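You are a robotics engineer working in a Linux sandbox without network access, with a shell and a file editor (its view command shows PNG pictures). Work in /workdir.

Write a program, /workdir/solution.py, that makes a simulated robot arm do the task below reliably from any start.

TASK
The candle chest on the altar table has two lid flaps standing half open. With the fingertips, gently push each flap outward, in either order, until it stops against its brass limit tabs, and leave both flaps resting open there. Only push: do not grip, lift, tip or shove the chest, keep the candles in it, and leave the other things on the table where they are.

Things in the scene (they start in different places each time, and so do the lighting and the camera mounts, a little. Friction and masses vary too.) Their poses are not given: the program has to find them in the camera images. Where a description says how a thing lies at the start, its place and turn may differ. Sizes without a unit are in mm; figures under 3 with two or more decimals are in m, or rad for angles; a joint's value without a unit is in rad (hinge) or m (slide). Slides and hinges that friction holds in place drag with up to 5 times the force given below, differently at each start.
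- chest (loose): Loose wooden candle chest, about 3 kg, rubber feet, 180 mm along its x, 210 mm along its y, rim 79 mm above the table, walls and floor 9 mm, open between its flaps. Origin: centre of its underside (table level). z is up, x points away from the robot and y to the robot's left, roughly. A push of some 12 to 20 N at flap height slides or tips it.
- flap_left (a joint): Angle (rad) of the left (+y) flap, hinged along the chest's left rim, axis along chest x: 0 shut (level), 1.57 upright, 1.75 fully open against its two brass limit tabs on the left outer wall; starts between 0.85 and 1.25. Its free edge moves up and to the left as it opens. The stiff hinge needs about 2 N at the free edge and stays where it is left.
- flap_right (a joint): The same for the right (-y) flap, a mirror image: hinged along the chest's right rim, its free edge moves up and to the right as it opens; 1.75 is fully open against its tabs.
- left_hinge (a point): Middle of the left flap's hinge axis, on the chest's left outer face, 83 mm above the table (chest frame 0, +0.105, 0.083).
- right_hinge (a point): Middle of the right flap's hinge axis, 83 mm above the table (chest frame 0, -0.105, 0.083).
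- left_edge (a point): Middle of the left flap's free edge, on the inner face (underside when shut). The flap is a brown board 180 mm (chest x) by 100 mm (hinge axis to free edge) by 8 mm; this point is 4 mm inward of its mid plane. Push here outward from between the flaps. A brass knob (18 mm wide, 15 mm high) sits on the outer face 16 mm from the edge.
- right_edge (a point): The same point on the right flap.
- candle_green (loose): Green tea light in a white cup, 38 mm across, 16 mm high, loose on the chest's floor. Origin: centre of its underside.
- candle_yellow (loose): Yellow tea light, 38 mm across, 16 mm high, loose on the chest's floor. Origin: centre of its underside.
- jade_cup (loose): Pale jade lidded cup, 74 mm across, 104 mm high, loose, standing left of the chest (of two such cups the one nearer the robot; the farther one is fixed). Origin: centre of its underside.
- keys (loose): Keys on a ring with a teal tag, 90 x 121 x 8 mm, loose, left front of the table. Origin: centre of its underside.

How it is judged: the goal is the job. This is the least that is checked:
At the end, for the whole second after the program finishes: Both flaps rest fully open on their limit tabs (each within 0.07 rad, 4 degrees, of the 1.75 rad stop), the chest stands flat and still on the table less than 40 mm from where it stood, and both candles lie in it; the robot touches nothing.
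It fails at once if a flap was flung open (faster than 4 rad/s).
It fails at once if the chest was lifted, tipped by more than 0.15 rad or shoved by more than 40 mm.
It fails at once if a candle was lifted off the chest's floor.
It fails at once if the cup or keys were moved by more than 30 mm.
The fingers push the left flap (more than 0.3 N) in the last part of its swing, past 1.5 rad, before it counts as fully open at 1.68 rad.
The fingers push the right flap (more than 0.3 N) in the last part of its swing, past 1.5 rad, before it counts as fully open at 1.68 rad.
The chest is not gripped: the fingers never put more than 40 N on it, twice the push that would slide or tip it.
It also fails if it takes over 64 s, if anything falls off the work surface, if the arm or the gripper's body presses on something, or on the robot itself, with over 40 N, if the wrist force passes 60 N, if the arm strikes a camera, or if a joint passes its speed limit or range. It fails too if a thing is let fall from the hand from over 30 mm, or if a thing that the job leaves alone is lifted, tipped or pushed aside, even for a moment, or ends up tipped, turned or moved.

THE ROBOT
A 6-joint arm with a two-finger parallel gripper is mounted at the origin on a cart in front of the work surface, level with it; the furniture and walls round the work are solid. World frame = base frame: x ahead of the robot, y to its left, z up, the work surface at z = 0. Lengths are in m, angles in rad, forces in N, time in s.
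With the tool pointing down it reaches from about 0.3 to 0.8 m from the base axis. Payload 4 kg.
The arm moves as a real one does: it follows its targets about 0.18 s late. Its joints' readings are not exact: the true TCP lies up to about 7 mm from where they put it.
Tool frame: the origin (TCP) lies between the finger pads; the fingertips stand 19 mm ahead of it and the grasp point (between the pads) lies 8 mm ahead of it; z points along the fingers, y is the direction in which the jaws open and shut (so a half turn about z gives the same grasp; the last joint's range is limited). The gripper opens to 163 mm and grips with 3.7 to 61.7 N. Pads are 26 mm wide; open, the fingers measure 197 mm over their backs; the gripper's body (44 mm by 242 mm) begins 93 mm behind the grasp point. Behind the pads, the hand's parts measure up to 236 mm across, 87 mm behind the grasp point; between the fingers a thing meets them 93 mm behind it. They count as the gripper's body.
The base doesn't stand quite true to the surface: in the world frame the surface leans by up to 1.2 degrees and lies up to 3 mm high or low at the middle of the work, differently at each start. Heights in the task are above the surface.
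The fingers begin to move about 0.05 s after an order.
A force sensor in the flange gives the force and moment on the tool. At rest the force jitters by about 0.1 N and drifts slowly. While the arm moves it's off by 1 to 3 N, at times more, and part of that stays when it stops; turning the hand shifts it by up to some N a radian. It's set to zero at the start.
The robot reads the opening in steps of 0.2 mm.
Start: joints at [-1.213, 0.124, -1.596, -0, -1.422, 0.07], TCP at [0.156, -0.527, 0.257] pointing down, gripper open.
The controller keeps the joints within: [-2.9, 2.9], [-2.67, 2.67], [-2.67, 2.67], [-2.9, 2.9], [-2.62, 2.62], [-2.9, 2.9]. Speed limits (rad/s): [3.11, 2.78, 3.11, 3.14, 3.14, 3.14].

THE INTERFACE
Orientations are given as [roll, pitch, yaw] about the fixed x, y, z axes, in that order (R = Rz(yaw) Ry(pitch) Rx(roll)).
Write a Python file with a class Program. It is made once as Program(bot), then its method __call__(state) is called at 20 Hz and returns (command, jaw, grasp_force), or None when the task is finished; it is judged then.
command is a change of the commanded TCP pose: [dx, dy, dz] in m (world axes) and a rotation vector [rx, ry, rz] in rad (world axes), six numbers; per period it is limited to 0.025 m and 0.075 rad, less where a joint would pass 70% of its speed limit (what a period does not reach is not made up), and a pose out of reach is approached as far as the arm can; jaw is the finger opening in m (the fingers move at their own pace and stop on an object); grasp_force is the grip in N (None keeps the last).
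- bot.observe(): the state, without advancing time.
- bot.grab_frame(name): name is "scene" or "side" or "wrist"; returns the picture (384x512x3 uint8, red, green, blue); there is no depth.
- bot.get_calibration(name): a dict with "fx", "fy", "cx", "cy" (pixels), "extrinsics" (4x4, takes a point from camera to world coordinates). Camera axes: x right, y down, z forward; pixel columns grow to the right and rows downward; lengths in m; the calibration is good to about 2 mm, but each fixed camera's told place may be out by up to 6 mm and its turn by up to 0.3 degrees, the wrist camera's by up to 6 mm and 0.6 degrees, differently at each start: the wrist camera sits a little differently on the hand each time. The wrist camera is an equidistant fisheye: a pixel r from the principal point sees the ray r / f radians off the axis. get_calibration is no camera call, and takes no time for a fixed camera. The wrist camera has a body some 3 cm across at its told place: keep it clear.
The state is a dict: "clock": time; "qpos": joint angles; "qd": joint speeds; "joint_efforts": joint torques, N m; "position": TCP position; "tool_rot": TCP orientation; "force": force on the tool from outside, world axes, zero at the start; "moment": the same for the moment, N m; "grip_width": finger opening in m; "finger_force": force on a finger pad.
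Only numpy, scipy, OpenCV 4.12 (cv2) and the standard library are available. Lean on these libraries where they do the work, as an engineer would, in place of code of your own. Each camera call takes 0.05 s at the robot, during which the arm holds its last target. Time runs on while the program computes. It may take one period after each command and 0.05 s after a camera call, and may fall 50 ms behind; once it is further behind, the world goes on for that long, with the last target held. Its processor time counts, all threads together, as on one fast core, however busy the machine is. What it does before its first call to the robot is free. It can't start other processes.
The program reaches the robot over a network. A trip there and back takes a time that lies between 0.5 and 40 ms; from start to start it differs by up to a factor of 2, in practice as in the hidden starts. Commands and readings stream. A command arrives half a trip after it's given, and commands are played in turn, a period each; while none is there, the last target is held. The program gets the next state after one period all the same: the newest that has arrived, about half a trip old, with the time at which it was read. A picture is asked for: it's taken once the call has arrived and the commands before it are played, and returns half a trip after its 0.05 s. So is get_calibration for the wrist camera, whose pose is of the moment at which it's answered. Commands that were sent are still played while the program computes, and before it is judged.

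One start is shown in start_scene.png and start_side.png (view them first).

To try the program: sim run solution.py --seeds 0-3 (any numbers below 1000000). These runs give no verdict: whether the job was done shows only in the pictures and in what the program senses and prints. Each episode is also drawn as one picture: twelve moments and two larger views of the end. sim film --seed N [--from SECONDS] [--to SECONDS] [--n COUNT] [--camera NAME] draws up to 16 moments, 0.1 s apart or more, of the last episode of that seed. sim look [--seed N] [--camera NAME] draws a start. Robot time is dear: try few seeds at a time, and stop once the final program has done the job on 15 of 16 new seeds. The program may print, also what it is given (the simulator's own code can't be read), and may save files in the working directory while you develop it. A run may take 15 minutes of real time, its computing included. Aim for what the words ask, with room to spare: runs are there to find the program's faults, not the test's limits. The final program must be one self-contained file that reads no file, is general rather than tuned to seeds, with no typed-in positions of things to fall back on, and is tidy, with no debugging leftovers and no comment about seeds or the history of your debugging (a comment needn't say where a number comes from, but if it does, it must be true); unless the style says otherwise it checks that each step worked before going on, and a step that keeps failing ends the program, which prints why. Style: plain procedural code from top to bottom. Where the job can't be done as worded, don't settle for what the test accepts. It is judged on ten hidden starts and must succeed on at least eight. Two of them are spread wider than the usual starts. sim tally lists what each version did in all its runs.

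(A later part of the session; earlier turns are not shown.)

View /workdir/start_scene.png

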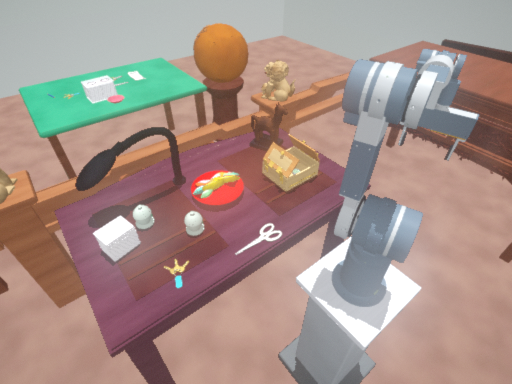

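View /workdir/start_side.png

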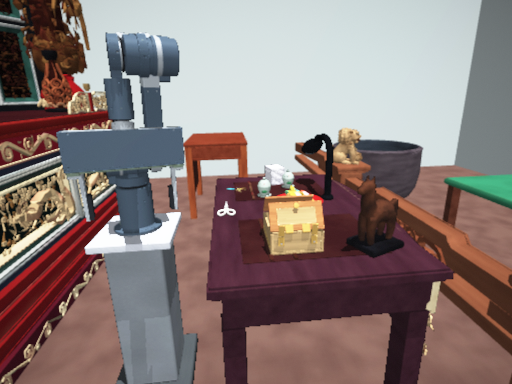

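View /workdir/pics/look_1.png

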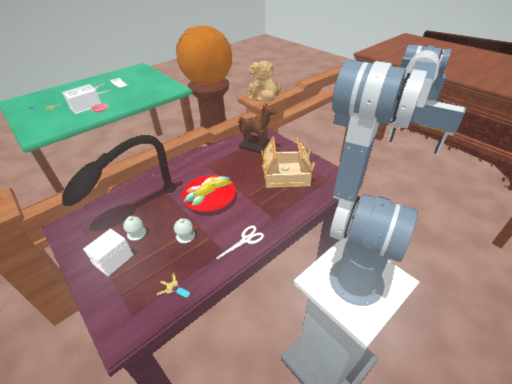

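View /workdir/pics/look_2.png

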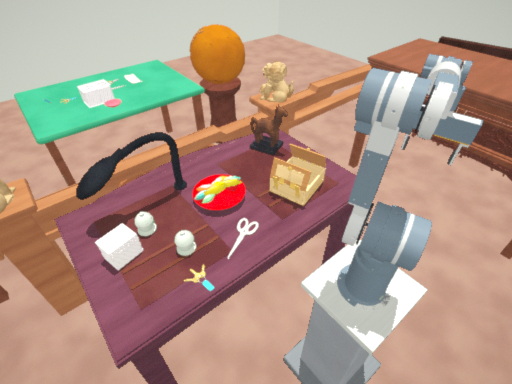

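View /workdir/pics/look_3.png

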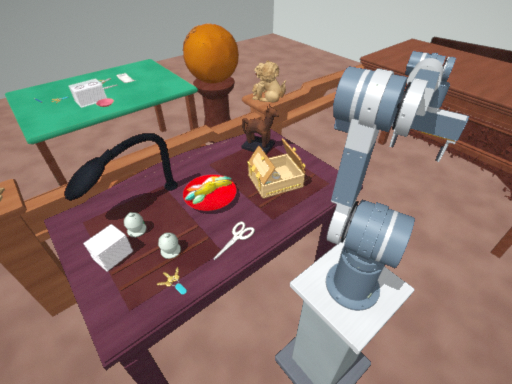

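```bash
cd /workdir; mkdir -p d; cat > probe0.py <<'E'
import numpy as np, cv2, pickle
np.set_printoptions(precision=4,suppress=True)
class Program:
    def __init__(s,bot):
        s.bot=bot
    def __call__(s,st):
        print(st)
        out={}
        for n in ['scene','side','wrist']:
            im=s.bot.grab_frame(n); c=s.bot.get_calibration(n); print(n,c); out[n]=(im,c)
            cv2.imwrite(f'/workdir/d/p0_{n}.png',im[...,::-1])
        pickle.dump((out,st),open('/workdir/d/p0.pkl','wb'))
        print(s.bot.observe()['clock'])
        return None
E
sim run probe0.py --seeds 0; ls d
```

```text
seed 0: ran (1.51 s)
  peaks (forces smoothed over 0.04 s; joint_speed as a share of its limit): {'wrist_N': 0.03, 'joint_speed': 0.0}
  printed:
    {'clock': 0.0, 'qpos': array([-1.2127,  0.1243, -1.597 ,  0.0001, -1.4218,  0.0703]), 'qd': array([ 0.0003, -0.0002, -0.001 , -0.0001, -0.0002, -0.0008]), 'joint_efforts': array([ -0.1665, -36.9486,  23.5803,  -0.8514,   0.0339,   0.0016]), 'position': array([ 0.156 , -0.5269,  0.2567]), 'tool_rot': array([ 3.1415,  0.0016, -1.283 ]), 'force': array([0., 0., 0.]), 'moment': array([-0.0001, -0.0009,  0.0005]), 'finger_force': 0.0, 'grip_width': 0.163237}
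    scene {'fx': 304.31020363250036, 'fy': 304.31020363250036, 'cx': 258.5523735175322, 'cy': 185.47823757477113, 'extrinsics': array([[-0.6657, -0.4861,  0.5661, -0.2219],
           [-0.7456,  0.4627, -0.4796,  0.6112],
           [-0.0288, -0.7414, -0.6705,  0.9709],
           [ 0.    ,  0.    ,  0.    ,  1.    ]])}
    side {'fx': 310.42458199911465, 'fy': 310.42458199911465, 'cx': 262.9505166332609, 'cy': 191.88063905013635, 'extrinsics': array([[ 0.9898, -0.0595,  0.1294,  0.3414],
           [-0.1403, -0.2514,  0.9576, -1.2433],
           [-0.0244, -0.966 , -0.2572,  0.4673],
           [ 0.    ,  0.    ,  0.    ,  1.    ]])}
    wrist {'fx': 297.3186396354542, 'fy': 297.3186396354542, 'cx': 252.89473942725957, 'cy': 193.35548125951084, 'extrinsics': array([[-0.959 , -0.2762, -0.0637,  0.1634],
           [-0.2834,  0.9337,  0.2189, -0.5923],
           [-0.001 ,  0.228 , -0.9737,  0.4118],
           [ 0.    ,  0.    ,  0.    ,  1.    ]])}
    0.2
1 run
p0.pkl
p0_scene.png
p0_side.png
p0_wrist.png
```

View /workdir/d/p0_wrist.png

```bash
cd /workdir; cat > a.py <<'E'
import pickle,numpy as np,cv2
from scipy.spatial.transform import Rotation as R
np.set_printoptions(precision=4,suppress=True)
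o,st=pickle.load(open('d/p0.pkl','rb'))
T=np.eye(4);T[:3,:3]=R.from_euler('xyz',st['tool_rot']).as_matrix();T[:3,3]=st['position']
print(T);print(np.linalg.inv(T)@o['wrist'][1]['extrinsics'])
c=o['scene'][1];E=c['extrinsics']
for u,v,z in [(288,172,.04),(253,145,0),(210,193,.02),(170,188,0),(85,185,.3),(300,130,0),(345,178,0)]:
    d=E[:3,:3]@[(u-c['cx'])/c['fx'],(v-c['cy'])/c['fy'],1];print(u,v,E[:3,3]+d*(z-E[2,3])/d[2])
a=cv2.resize(o['scene'][0][90:218,220:348],None,fx=6,fy=6,interpolation=cv2.INTER_CUBIC)
b=cv2.resize(o['side'][0][140:290,220:420],None,fx=768/150,fy=768/150,interpolation=cv2.INTER_CUBIC)
cv2.imwrite('d/z.png',np.hstack([a,b])[...,::-1])
E
python3 a.py
```

View /workdir/d/z.png

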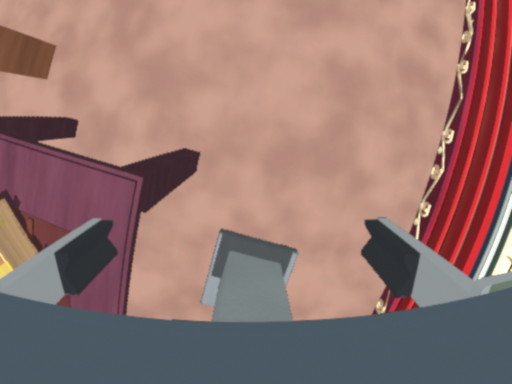

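```text
[[ 0.2838 -0.9589 -0.0005  0.156 ]
 [-0.9589 -0.2838  0.0015 -0.5269]
 [-0.0016  0.0001 -1.      0.2567]
 [ 0.      0.      0.      1.    ]]
[[-0.0005 -0.974  -0.2264  0.0646]
 [ 1.     -0.0002 -0.0011  0.0114]
 [ 0.0011 -0.2264  0.974  -0.1552]
 [ 0.      0.      0.      1.    ]]
288 172 [ 0.5386 -0.2205  0.04  ]
253 145 [ 0.8707 -0.2852  0.    ]
210 193 [0.6958 0.1259 0.02  ]
170 188 [0.8763 0.2352 0.    ]
85 185 [0.7508 0.5546 0.3   ]
300 130 [ 0.7937 -0.5869  0.    ]
345 178 [ 0.3499 -0.4219 -0.    ]
```

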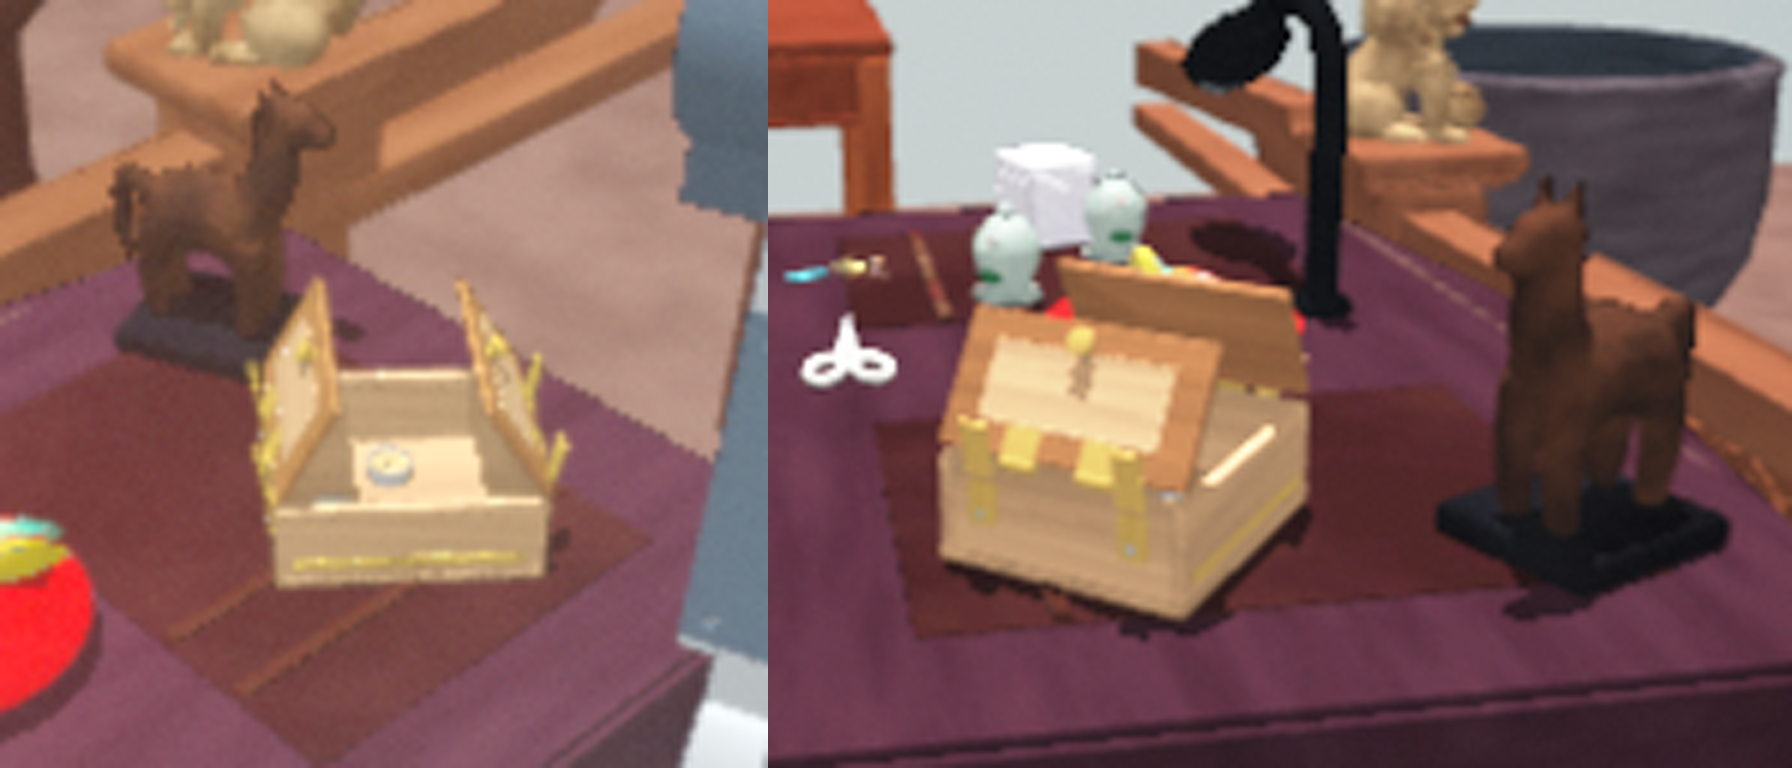

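```bash
cd /workdir; cat > probe1.py <<'E'
import numpy as np, cv2, pickle, time
from scipy.spatial.transform import Rotation as R
class Program:
    def __init__(s,bot):
        s.bot=bot; s.g=s.run(); s.out=[]
    def snap(s,names):
        for n in names:
            im=s.bot.grab_frame(n); c=s.bot.get_calibration(n); s.out.append((n,im,c,s.bot.observe()))
    def move(s,p,yaw,jaw,v=0.25):
        st=s.bot.observe(); d=np.array(p)-st['position']
        r=(R.from_euler('xyz',[np.pi,0,yaw])*R.from_euler('xyz',st['tool_rot']).inv()).as_rotvec()
        n=int(max(np.linalg.norm(d)/v,np.linalg.norm(r)/0.8)*20*1.5)+2
        w=np.diff(0.5-0.5*np.cos(np.linspace(0,np.pi,n+1)))
        for k in w: yield np.r_[d,r]*k,jaw,20
        for k in range(10): yield np.zeros(6),jaw,20
        st=s.bot.observe(); print(np.round(st['position']-p,4),st['qpos'].round(2),st['force'].round(2),st['grip_width'])
    def run(s):
        s.snap(['scene','side','wrist'])
        yield from s.move([0.25,-0.5,0.36],-1.57,0.0)
        s.snap(['side','wrist'])
        yield from s.move([0.53,-0.22,0.36],-1.57,0.16)
        s.snap(['wrist'])
        yield from s.move([0.53,-0.22,0.28],-1.57,0.0)
        s.snap(['wrist'])
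        yield from s.move([0.53,-0.22,0.33],0,0.16)
        s.snap(['wrist'])
        yield from s.move([0.45,-0.22,0.28],0,0.0)
        s.snap(['wrist','side'])
        pickle.dump(s.out,open('/workdir/d/p1_%d.pkl'%(int(s.out[0][2]['fx']*1000)),'wb'))
    def __call__(s,st):
        return next(s.g,None)
E
sim run probe1.py --seeds 0-3; ls d
cat > a.py <<'E'
import pickle,numpy as np,cv2,glob
for i,f in enumerate(sorted(glob.glob('d/p1_*'))):
    o=pickle.load(open(f,'rb'))
    ims=[x[1] for x in o[1:]]
    ims=[x[1] for x in o]
    ims=ims[1:]+[ims[0]]*(9-len(ims)+1)
    cv2.imwrite(f'd/m{i}.png',np.vstack([np.hstack(ims[k:k+3]) for k in (0,3,6)])[...,::-1])
E
python3 a.py
```

View /workdir/d/m0.png

```text
seed 0: ran (12.12 s)
  peaks (forces smoothed over 0.04 s; joint_speed as a share of its limit): {'wrist_N': 1.34, 'joint_speed': 0.26}
  printed:
    [-0.0002 -0.0003  0.0005] [-1.04  0.14 -1.38  0.   -1.62  0.53] [ 1.67  0.12 -0.25] 0.000478
    [-0.0002 -0.0005  0.0003] [-0.33  0.18 -1.33 -0.   -1.63  1.24] [ 0.67 -0.93 -0.26] 0.159891
    [ 0.0005 -0.0003  0.0007] [-0.33  0.18 -1.49 -0.   -1.47  1.24] [ 1.55 -0.38  0.17] 0.000478
    [-0.      0.0007 -0.0007] [-0.33  0.18 -1.4   0.   -1.57 -0.32] [-6.96 -2.97 -0.2 ] 0.159891
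    [0.0008 0.     0.0013] [-0.38 -0.02 -1.7  -0.   -1.46 -0.38] [-6.03 -3.01  0.59] 0.000478
seed 1: ran (12.1 s)
  peaks (forces smoothed over 0.04 s; joint_speed as a share of its limit): {'wrist_N': 1.32, 'joint_speed': 0.26}
  printed:
    [-0.0002 -0.0003  0.0005] [-1.04  0.14 -1.38  0.   -1.62  0.53] [-1.13 -0.06  0.26] 0.000478
    [-0.0002 -0.0004  0.0003] [-0.33  0.18 -1.33 -0.   -1.63  1.24] [-1.19 -0.76 -0.47] 0.159891
    [ 0.0004 -0.0003  0.0007] [-0.33  0.18 -1.49 -0.   -1.47  1.24] [-1.   -0.34  0.39] 0.000478
    [-0.      0.0007 -0.0007] [-0.33  0.18 -1.4   0.   -1.57 -0.33] [ 1.34  4.66 -0.28] 0.159891
    [0.0007 0.0001 0.0012] [-0.38 -0.02 -1.7  -0.   -1.46 -0.38] [1.77 5.14 0.29] 0.000478
seed 2: ran (12.08 s)
  peaks (forces smoothed over 0.04 s; joint_speed as a share of its limit): {'wrist_N': 1.32, 'joint_speed': 0.26}
  printed:
    [-0.0002 -0.0003  0.0005] [-1.04  0.14 -1.38  0.   -1.62  0.53] [-0.08 -1.27 -0.39] 0.000478
    [-0.0002 -0.0004  0.0003] [-0.33  0.18 -1.33 -0.   -1.63  1.24] [ 0.56 -0.68  0.65] 0.159891
    [ 0.0004 -0.0003  0.0007] [-0.33  0.18 -1.49 -0.   -1.47  1.24] [-0.56 -1.13  0.82] 0.000478
    [-0.      0.0007 -0.0007] [-0.33  0.18 -1.4   0.   -1.57 -0.32] [-0.52  1.11 -0.5 ] 0.159891
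    [0.0008 0.0001 0.0012] [-0.38 -0.02 -1.7   0.   -1.46 -0.38] [ 0.55  1.64 -0.2 ] 0.000478
seed 3: ran (12.06 s)
  peaks (forces smoothed over 0.04 s; joint_speed as a share of its limit): {'wrist_N': 1.35, 'joint_speed': 0.26}
  printed:
    [-0.0004  0.      0.    ] [-1.04  0.13 -1.38  0.   -1.62  0.53] [-0.43 -1.11 -0.81] 0.000478
    [-0.0001 -0.0003  0.0002] [-0.33  0.18 -1.33 -0.   -1.63  1.24] [-1.   -0.73 -0.36] 0.159891
    [ 0.0005 -0.0001  0.0007] [-0.33  0.18 -1.49 -0.   -1.47  1.24] [ 0.29 -0.95 -0.32] 0.000478
    [-0.0001  0.0004 -0.0006] [-0.33  0.17 -1.4  -0.   -1.57 -0.33] [-2.1  -0.07 -1.2 ] 0.159891
    [ 0.0007 -0.0001  0.0012] [-0.38 -0.02 -1.7  -0.   -1.46 -0.38] [-1.75  0.12 -0.82] 0.000478
seed 0 drawn, picture: /workdir/pics/film_5_0.png
seed 1 drawn, picture: /workdir/pics/film_5_1.png
seed 2 drawn, picture: /workdir/pics/film_5_2.png
seed 3 drawn, picture: /workdir/pics/film_5_3.png
4 run
p0.pkl
p0_scene.png
p0_side.png
p0_wrist.png
p1_304310.pkl
z.png
```

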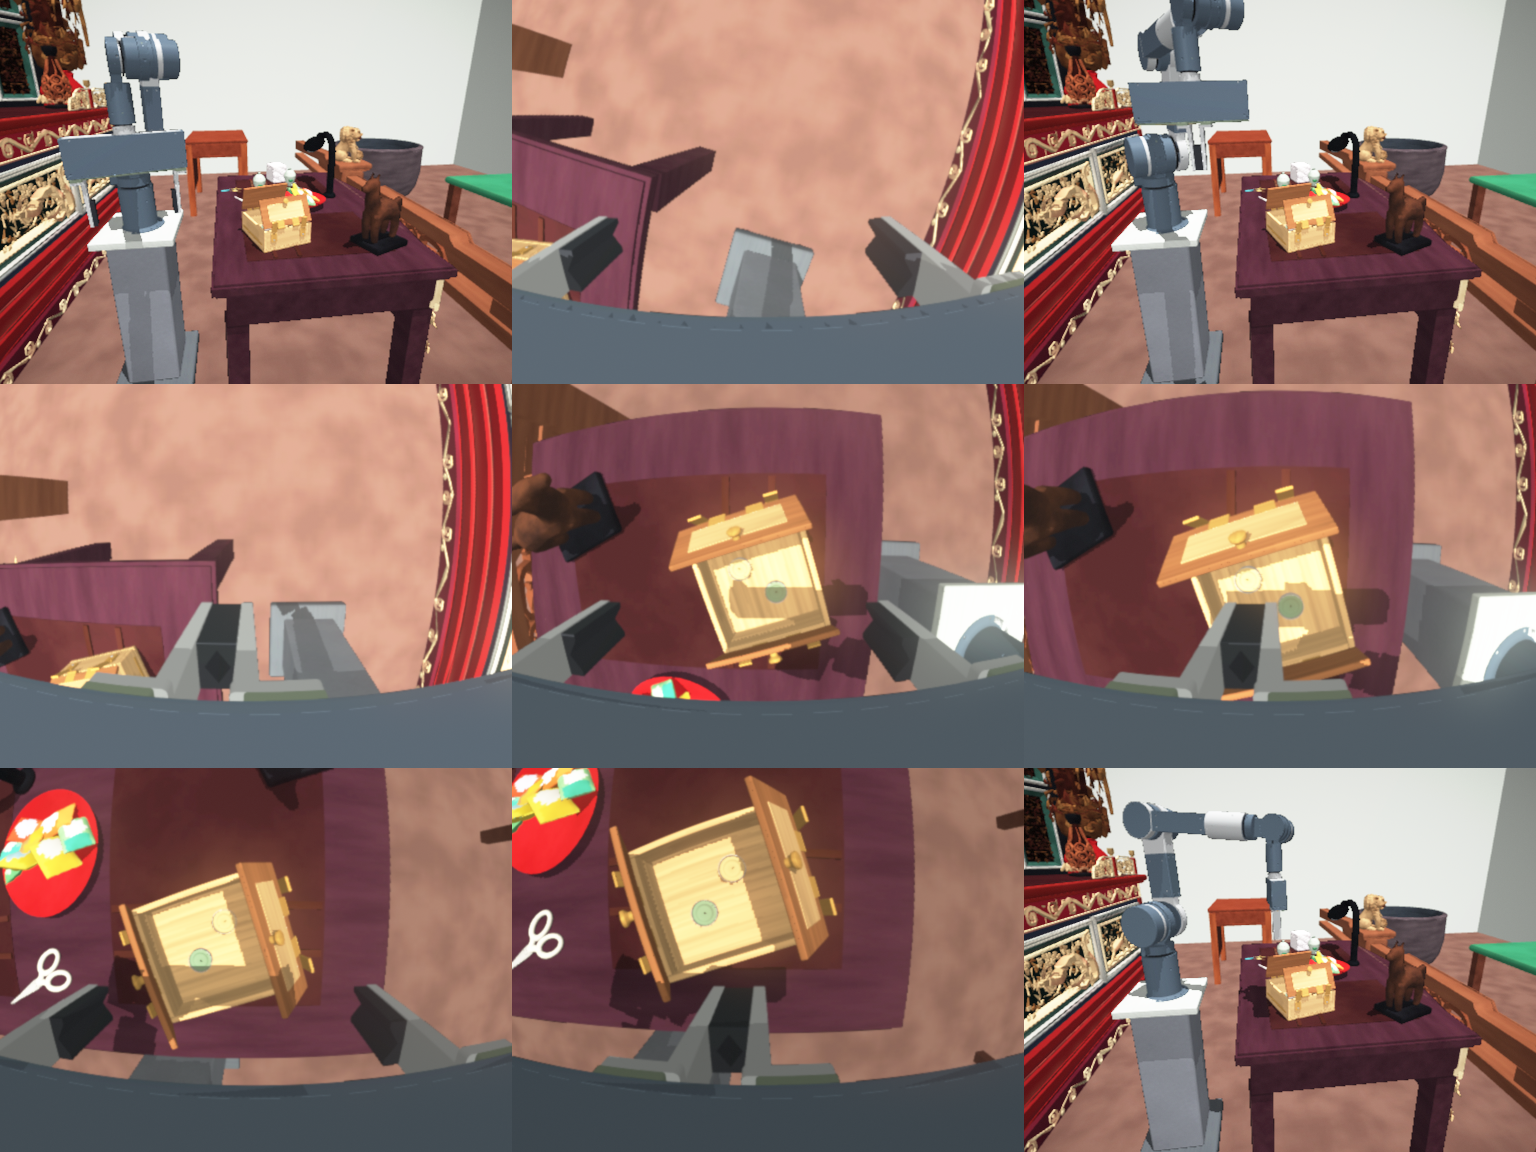

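```bash
cd /workdir; cat > a.py <<'E'
import pickle,numpy as np,cv2,glob
o=pickle.load(open('d/p1_304310.pkl','rb'))
z=lambda im,y,x,h,w,f: cv2.resize(im[y:y+h,x:x+w],None,fx=f,fy=f,interpolation=cv2.INTER_CUBIC)
a=np.hstack([z(o[1][1],150,50,90,150,6),z(o[2][1],200,0,135,200,4)])
b=np.hstack([z(o[4][1],200,100,135,225,4),z(o[9][1],90,220,90,100,6),np.zeros((540,200,3),np.uint8)])
cv2.imwrite('d/z.png',np.vstack([a,b])[...,::-1])
cv2.imwrite('d/z2.png',z(o[8][1],0,60,270,300,4)[...,::-1])
E
python3 a.py
```

View /workdir/d/z.png

View /workdir/d/z2.png

View /workdir/pics/film_5_1.png

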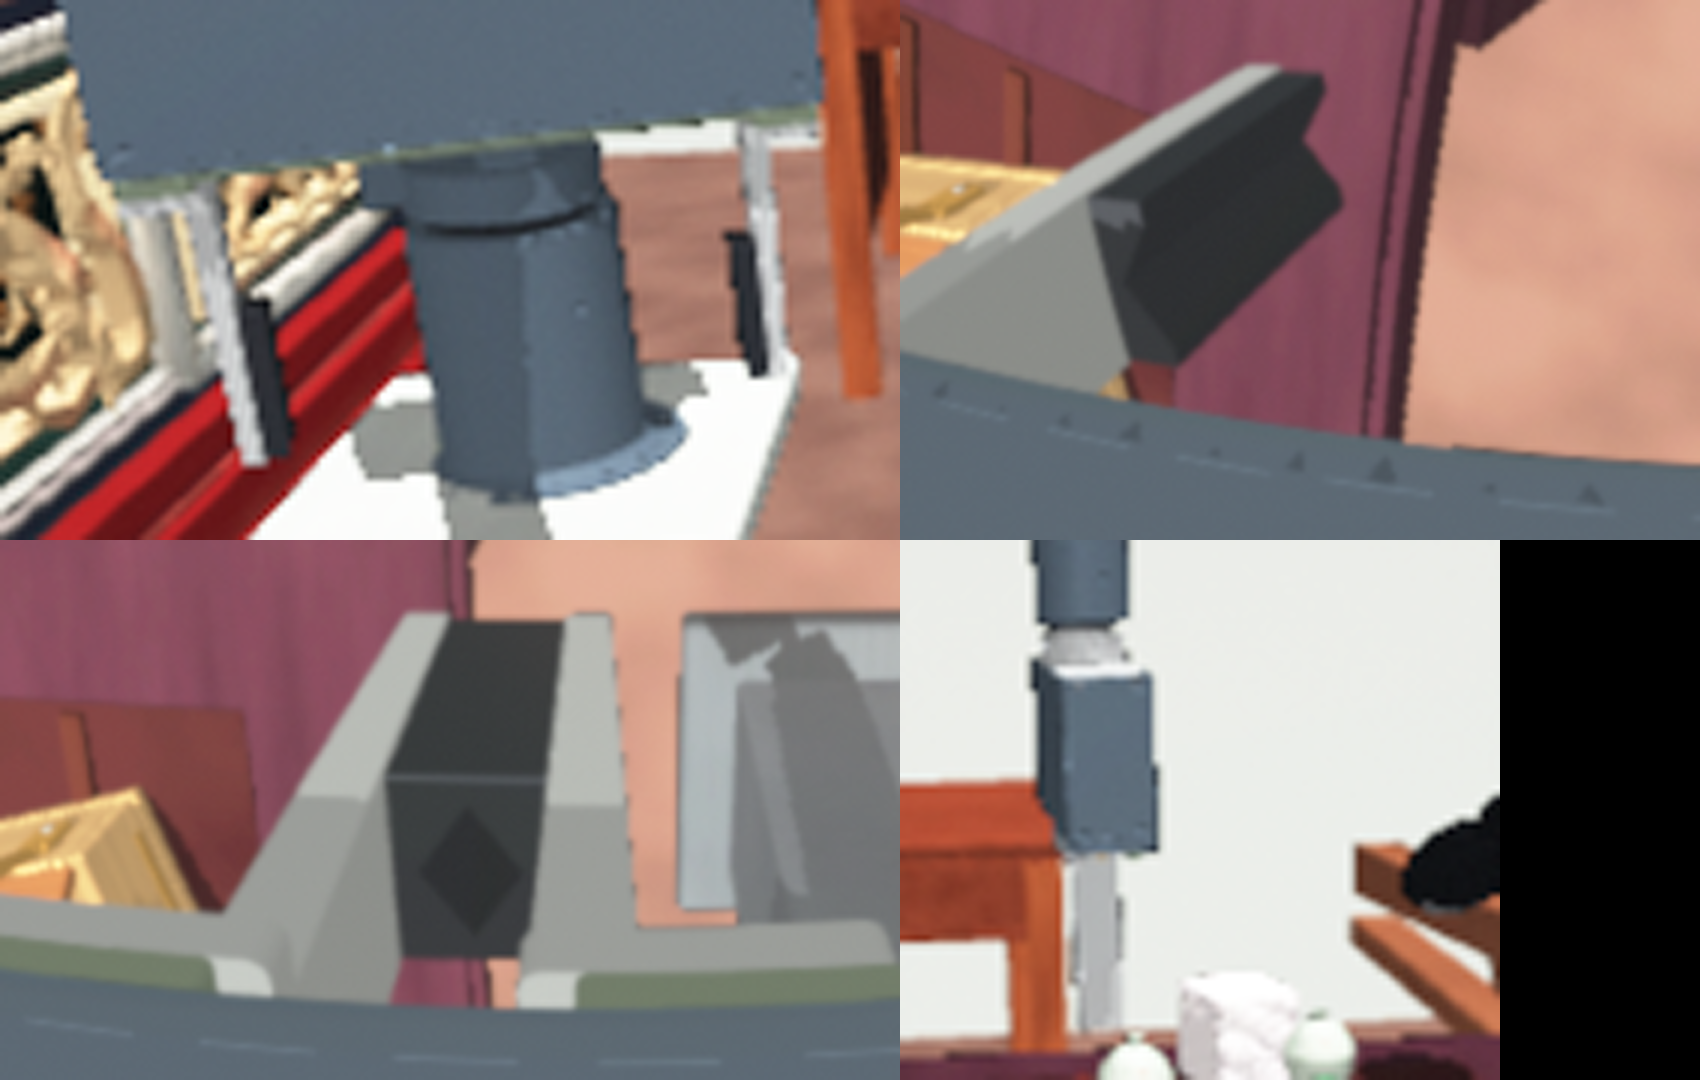

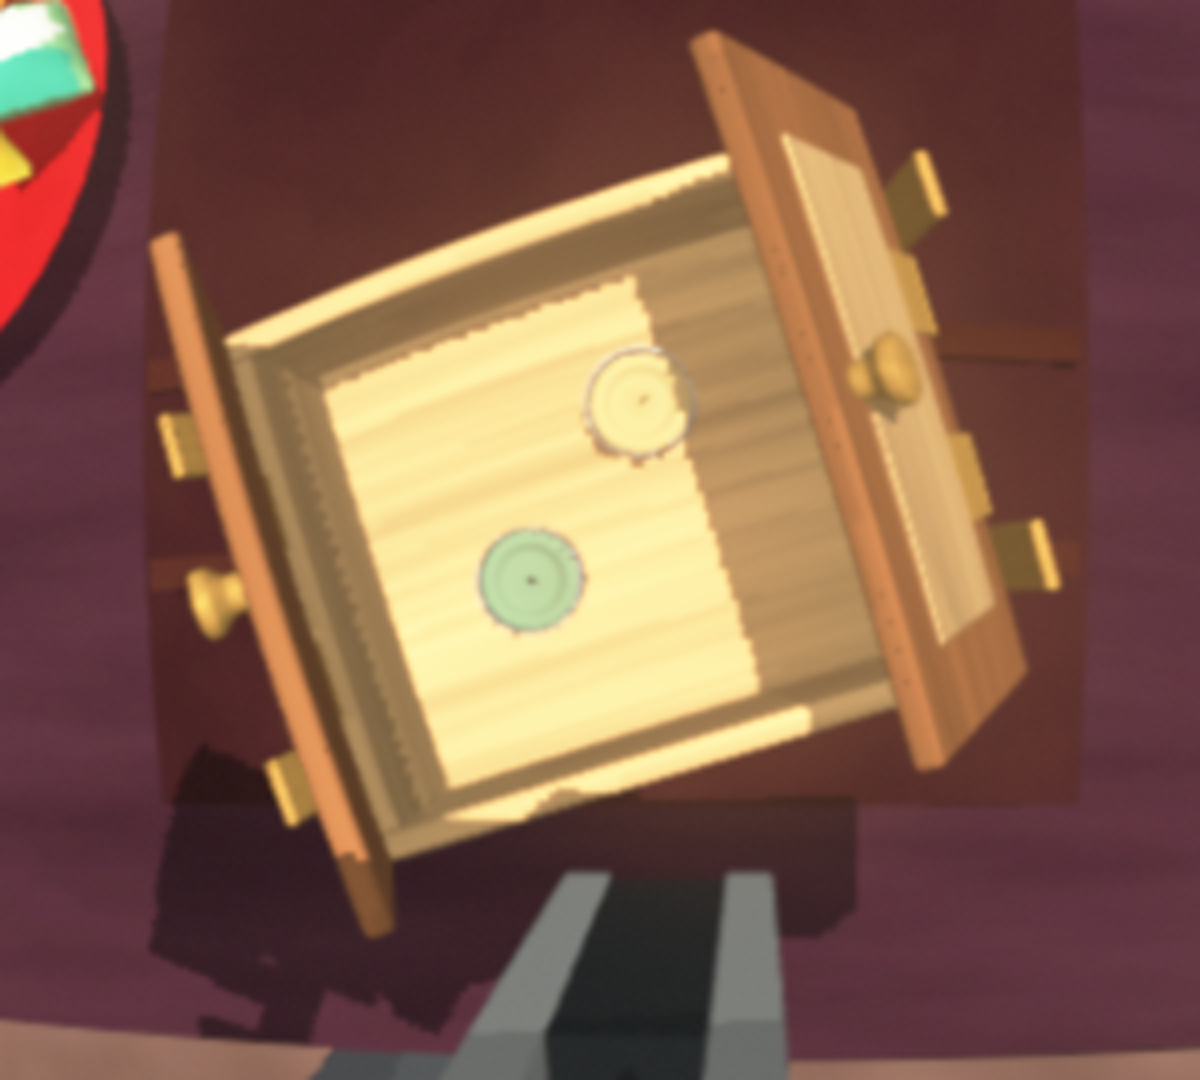

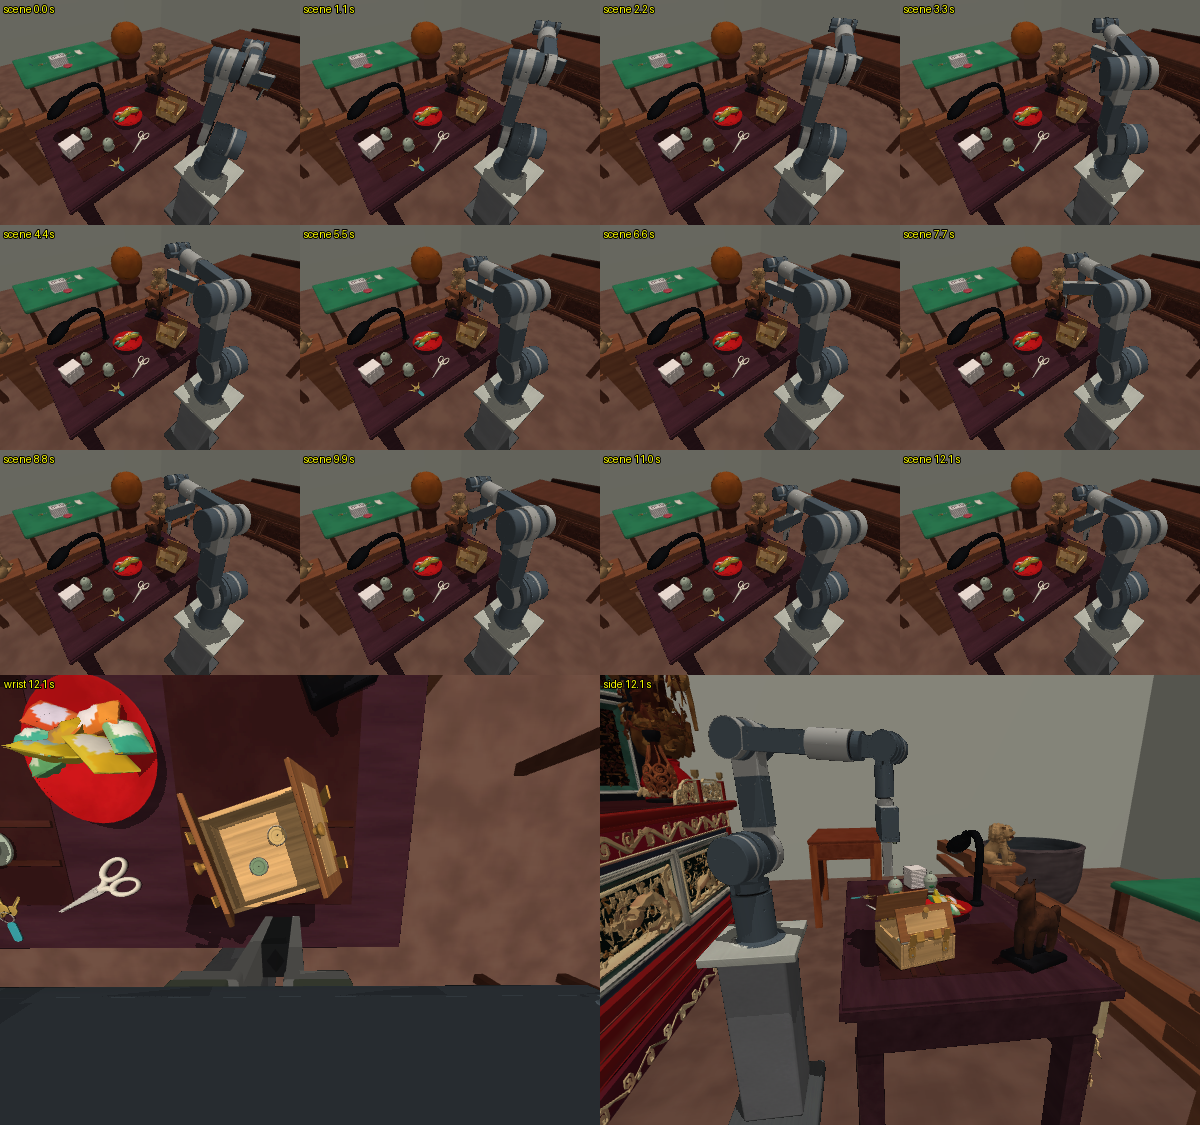

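```bash
cd /workdir; cat > solution.py <<'E'
"""Push both lid flaps of the candle chest open against their limit tabs.

The outline of a box model of the chest is fitted to the pictures: roughly in the two fixed
cameras, then closely in the wrist camera. The shut fingers go down between the flaps and carry
each free edge along its arc until the force shows the tabs. A last look checks the result.
"""
import itertools

import cv2
import numpy as np
from scipy.ndimage import map_coordinates
from scipy.optimize import least_squares
from scipy.spatial.transform import Rotation

PERIOD = 0.05

# The chest. A fit is the vector (x, y, z, roll, pitch, yaw, left angle, right angle).
HALF_X, HALF_Y, RIM_Z = 0.090, 0.105, 0.079
HINGE_Z, FLAP_LENGTH, FLAP_HALF_THICK = 0.083, 0.100, 0.004
STOP_ANGLE = 1.75
LEFT, RIGHT = 1, -1
NAME = {LEFT: "left", RIGHT: "right"}
ANGLE = {LEFT: 6, RIGHT: 7}

# The hand.
TIP_AHEAD = 0.019
FINGER_HALF_THICK = 0.017
GRIP_FORCE = 30.0


class Failure(Exception):
    """A step that did not work; its text says why."""


# ---------------------------------------------------------------- the chest in the pictures

def take_view(bot, name):
    """One picture as a map of wood colour (0 to 1), with its calibration."""
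    rgb = bot.grab_frame(name).astype(np.float32)
    view = dict(bot.get_calibration(name), fisheye=name == "wrist")
    yellowness = (rgb[..., 1] - rgb[..., 2]) / (rgb.sum(axis=2) + 40)
    view["wood"] = np.clip((cv2.GaussianBlur(yellowness, (0, 0), 0.7) - 0.02) / 0.07, 0, 1)
    return view


def project(view, points):
    """Pixels (column, row) of world points."""
    pose = view["extrinsics"]
    local = (points - pose[:3, 3]) @ pose[:3, :3]
    if view["fisheye"]:
        radius = np.linalg.norm(local[..., :2], axis=-1, keepdims=True) + 1e-9
        flat = local[..., :2] / radius * np.arctan2(radius, local[..., 2:])
    else:
        flat = local[..., :2] / local[..., 2:]
    return flat * [view["fx"], view["fy"]] + [view["cx"], view["cy"]]


def wood_at(view, pixels):
    return map_coordinates(view["wood"], [pixels[..., 1], pixels[..., 0]], order=1, mode="nearest")


def chest_rotation(fit):
    return Rotation.from_euler("xyz", fit[3:6])


def chest_boxes(fit):
    """Body, left flap and right flap as (centre, axes, half sizes) in the world."""
    turn = chest_rotation(fit).as_matrix()
    boxes = [(fit[:3] + turn[:, 2] * RIM_Z / 2, turn, np.array([HALF_X, HALF_Y, RIM_Z / 2]))]
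    for side in (LEFT, RIGHT):
        cos, sin = np.cos(fit[ANGLE[side]]), np.sin(fit[ANGLE[side]])
        axes = turn @ np.array([[1, 0, 0], [0, -side * cos, side * sin], [0, sin, cos]])
        hinge = fit[:3] + turn @ [0, side * HALF_Y, HINGE_Z]
        half = np.array([HALF_X, FLAP_LENGTH / 2, FLAP_HALF_THICK])
        boxes.append((hinge + axes[:, 1] * FLAP_LENGTH / 2, axes, half))
    return boxes


def edge_points(fit):
    """Points along the edges of the boxes, and the direction of the edge at each."""
    points, directions = [], []
    for centre, axes, half in chest_boxes(fit):
        for axis in np.flatnonzero(half > FLAP_HALF_THICK):
            ticks = [[-1, 1]] * 3
            ticks[axis] = np.linspace(-0.96, 0.96, int(half[axis] / 0.003))
            grid = np.stack(np.meshgrid(*ticks), axis=-1).reshape(-1, 3)
            points.append(centre + (grid * half) @ axes.T)
            directions.append(np.tile(axes[:, axis], (len(grid), 1)))
    return np.vstack(points), np.vstack(directions)


def rays_hit(fit, eye, points):
    """Whether the ray from the eye through each point meets the chest."""
    hit = np.zeros(len(points), bool)
    for centre, axes, half in chest_boxes(fit):
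        start, step = (eye - centre) @ axes, (points - eye) @ axes + 1e-12
        planes = np.stack([(-half - start) / step, (half - start) / step])
        hit |= planes.min(axis=0).max(axis=1) < planes.max(axis=0).min(axis=1)
    return hit


def outline(fit, view):
    """The edge points on the chest's outline in a view: indices, pixels, outward normals."""
    points, directions = edge_points(fit)
    eye = view["extrinsics"][:3, 3]
    across = np.cross(directions, points - eye)
    across *= 0.0005 / np.linalg.norm(across, axis=1, keepdims=True)
    outward = rays_hit(fit, eye, points - across).astype(int) - rays_hit(fit, eye, points + across)
    pixels = project(view, points)
    in_frame = np.all((pixels > 3) & (pixels < np.array(view["wood"].shape[::-1]) - 4), axis=1)
    index = np.flatnonzero((outward != 0) & in_frame)
    normals = project(view, points + across * outward[:, None])[index] - pixels[index]
    return index, pixels[index], normals / np.linalg.norm(normals, axis=1, keepdims=True)


def match_outline(fit, view, reach):
    """Look across the outline, up to reach pixels, for the step from wood to background.

    Returns the outline's indices and normals, the pixels found and the strength of each step.
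    """
    index, pixels, normals = outline(fit, view)
    offsets = np.arange(-reach, reach + 0.1, 0.25)
    probes = pixels[:, None] + offsets[:, None] * normals[:, None]
    steps = wood_at(view, probes - normals[:, None]) - wood_at(view, probes + normals[:, None])
    best = np.argmax(steps * (1 - 0.3 * (offsets / reach) ** 2), axis=1)
    rows = np.arange(len(index))
    return index, normals, probes[rows, best], np.clip(steps[rows, best], 0, 1)


def refine_fit(fit, views, reaches, spread):
    """Pull the outline onto the pictures; spread is how far each figure may be expected to move."""
    first = fit

    def residuals(trial, matches, scale):
        points = edge_points(trial)[0]
        parts = [(trial - first) / spread]
        for view, (index, normals, found, strength) in zip(views, matches):
            gaps = np.sum((project(view, points[index]) - found) * normals, axis=1)
            parts.append(strength * np.arcsinh(gaps / scale) / (1 + (gaps / scale) ** 2) ** 0.2)
        return np.concatenate(parts)

    for reach in reaches:
        matches = [match_outline(fit, view, reach) for view in views]
        fit = least_squares(residuals, fit, x_scale=spread, max_nfev=4, args=(matches, reach / 3)).x
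    return fit


def agreement(fit, views):
    """The share of the outline that has a step from wood to background within two pixels."""
    return np.mean(np.concatenate([match_outline(fit, view, 2)[3] for view in views]) > 0.3)


def find_chest(views):
    """Search the table within the arm's reach for the chest, then fit it from several turns."""
    xs, ys = np.meshgrid(np.arange(0.3, 0.85, 0.01), np.arange(-0.6, 0.6, 0.01))
    places = np.column_stack([xs.ravel(), ys.ravel(), np.zeros(xs.size)])
    span = np.linspace(-0.08, 0.08, 5)
    block = np.array(list(itertools.product(span, span, [0.01, 0.07])))
    cover = [wood_at(view, project(view, places[:, None] + block)).mean(axis=1) for view in views]
    place = places[np.argmax(np.prod(cover, axis=0))]
    spread = np.array([0.03, 0.03, 0.002, 0.003, 0.003, 0.3, 0.1, 0.1])
    fits = [refine_fit(np.r_[place, 0, 0, yaw, 1.05, 1.05], views, (10, 8, 6, 4, 3), spread)
            for yaw in np.linspace(-0.8, 0.8, 5)]
    return max(fits, key=lambda fit: agreement(fit, views))
E
cat > dbg.py <<'E'
import numpy as np,cv2,solution as S
np.set_printoptions(precision=4,suppress=True,linewidth=150)
class B:
    def __init__(s,r): s.r=r
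    def grab_frame(s,n): return s.r[1]
    def get_calibration(s,n): return s.r[2]
def view(r):
    v=S.take_view(B(r),r[0]); v['rgb']=r[1]; return v
def draw(fit,v,size=500,wood=False):
    i,p,n=S.outline(fit,v)
    c=(p.min(0)+p.max(0))/2; h=(p.max(0)-p.min(0)).max()*.6; f=size/2/h
    M=np.array([[f,0,size/2-f*c[0]],[0,f,size/2-f*c[1]]])
    src=np.dstack([(v['wood']*255).astype(np.uint8)]*3) if wood else np.ascontiguousarray(v['rgb'][...,::-1])
    im=cv2.warpAffine(src,M,(size,size))
    for q in p@M[:,:2].T+M[:,2]: cv2.circle(im,tuple(int(round(x)) for x in q),1,(0,255,0),-1)
    return im
E
cat > a.py <<'E'
from dbg import *
import pickle,time
o=pickle.load(open('d/p1_304310.pkl','rb'))
V=[view(r) for r in o]
t=time.process_time();f=S.find_chest(V[:2]);print(f,S.agreement(f,V[:2]),time.process_time()-t)
W=[V[7],V[8],V[5]]
sp=np.array([0.02,0.02,0.01,0.01,0.01,0.1,0.1,0.1])
for w in ([W[0]],[W[1]],[W[2]],W[:2],W):
    t=time.process_time();g=S.refine_fit(f,w,(14,10,6,4,3,2),sp);print(g,S.agreement(g,w),time.process_time()-t)
g=S.refine_fit(f,W[:2],(14,10,6,4,3,2),sp)
cv2.imwrite('d/z.png',np.vstack([np.hstack([draw(f,V[0],wood=k),draw(f,V[1],wood=k),draw(g,W[0],wood=k),draw(g,W[1],wood=k)]) for k in (0,1)]))
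o=pickle.load(open('d/p0.pkl','rb'))[0]
V=[view((n,)+o[n]) for n in ('scene','side')];f=S.find_chest(V);print(f,S.agreement(f,V))
E
OMP_NUM_THREADS=1 python3 a.py
```

View /workdir/d/z.png

```text
[ 0.53   -0.1878 -0.0035  0.0005  0.0025  0.2889  1.2259  1.1276] 0.9232736572890026 1.5651164719999997
[ 0.5198 -0.1771  0.0031  0.0071  0.0093  0.2936  1.2082  1.1659] 0.8888888888888888 0.30253848399999983
[ 0.5182 -0.1784  0.0006  0.0105  0.0195  0.293   1.2207  1.1369] 0.900523560209424 0.318224732
[ 0.5304 -0.1788  0.0003  0.0016  0.004   0.2908  1.223   1.1556] 0.8054054054054054 0.30978924799999996
[ 0.5183 -0.1779  0.0006  0.0107  0.0216  0.2951  1.2178  1.1499] 0.8792650918635171 0.375150906
[ 0.5182 -0.1779  0.0006  0.0108  0.0226  0.2943  1.2172  1.1496] 0.7190812720848057 0.42477370999999975
[ 0.5718 -0.2356  0.0006  0.0011  0.0012 -0.6629  1.0479  1.034 ] 0.920863309352518
```

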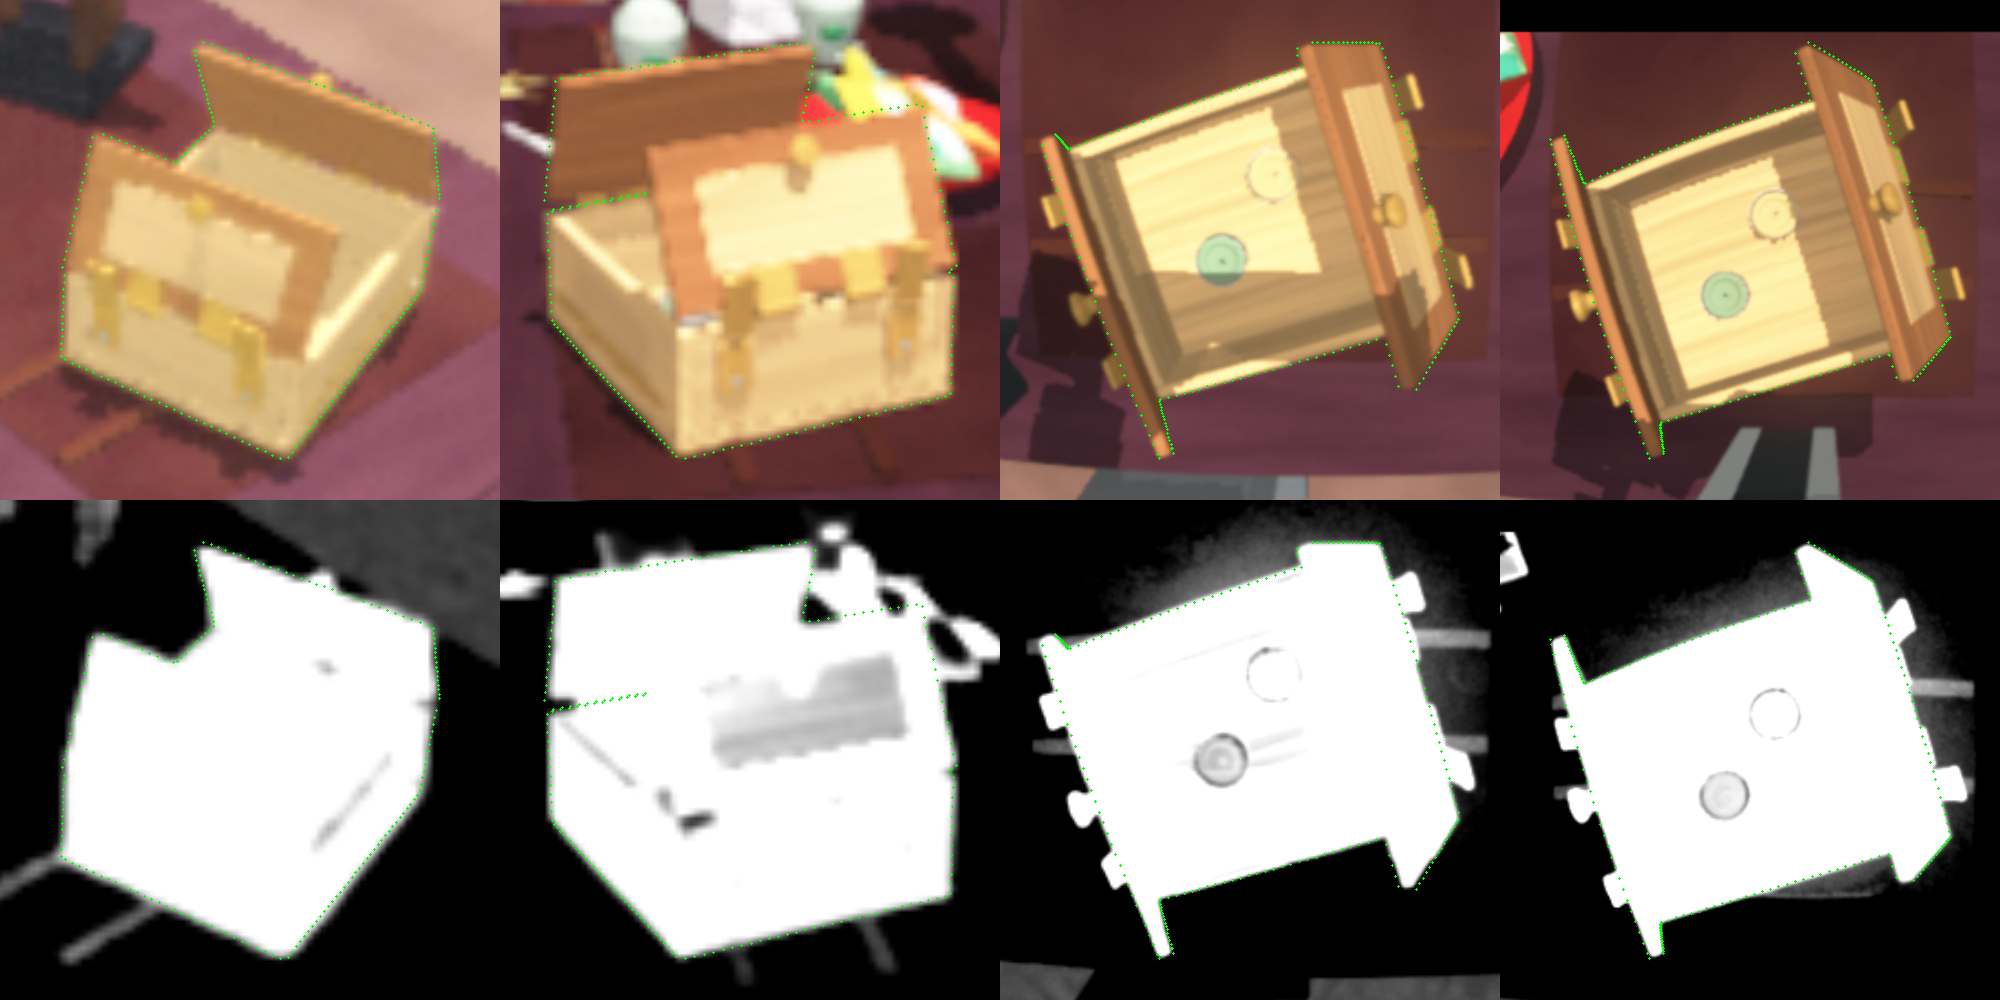

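```bash
cd /workdir; cat > a.py <<'E'
from dbg import *
import pickle
o=pickle.load(open('d/p0.pkl','rb'))[0]
V=[view((n,)+o[n]) for n in ('scene','side')]
from scipy.optimize import least_squares
f=768/150
for nm,a,b in [('ear',(272,85),(1548,178)),('nose',(330,135),(1497,255)),('tail',(125,170),(1680,300))]:
    a=np.array([220+a[0]/6,90+a[1]/6]);b=np.array([220+(b[0]-768)/f,140+b[1]/f])
    r=least_squares(lambda p:np.r_[S.project(V[0],p)-a,S.project(V[1],p)-b],[.8,-.3,.2]);print(nm,r.x,r.fun)
from scipy.spatial.transform import Rotation as R
for r in pickle.load(open('d/p1_304310.pkl','rb')):
    if r[0]=='wrist':
        st=r[3];T=np.eye(4);T[:3,:3]=R.from_euler('xyz',st['tool_rot']).as_matrix();T[:3,3]=st['position']
        print((np.linalg.inv(T)@r[2]['extrinsics'])[:3,2:].T.ravel())
E
python3 a.py; for s in 10 11 12 13 14 15 16 17 18 19 20 21; do sim look --seed $s >/dev/null; done; python3 -c "
import cv2,glob,numpy as np,os
f=sorted(glob.glob('pics/look_*'),key=os.path.getmtime)[-12:]
i=[cv2.resize(cv2.imread(x)[70:250,170:380],None,fx=2,fy=2) for x in f]
cv2.imwrite('d/z.png',np.vstack([np.hstack(i[k:k+4]) for k in (0,4,8)]))"
```

View /workdir/d/z.png

```text
ear [ 0.8165 -0.3316  0.2554] [-0.3117 -0.9048 -0.3172  0.5251]
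nose [ 0.7734 -0.3574  0.2154] [-0.3152 -0.7721 -0.2924  0.4278]
tail [ 0.9495 -0.2714  0.1494] [-0.5151 -1.3999 -0.5236  0.8271]
[-0.2264 -0.0012  0.974   0.0646  0.0114 -0.1552]
[-0.2264 -0.0012  0.974   0.0646  0.0115 -0.1552]
[-0.2264 -0.0012  0.974   0.0646  0.0114 -0.1552]
[-0.2264 -0.0011  0.974   0.0646  0.0114 -0.1552]
[-0.2264 -0.0012  0.974   0.0646  0.0114 -0.1552]
[-0.2263 -0.0011  0.974   0.0646  0.0114 -0.1552]
```

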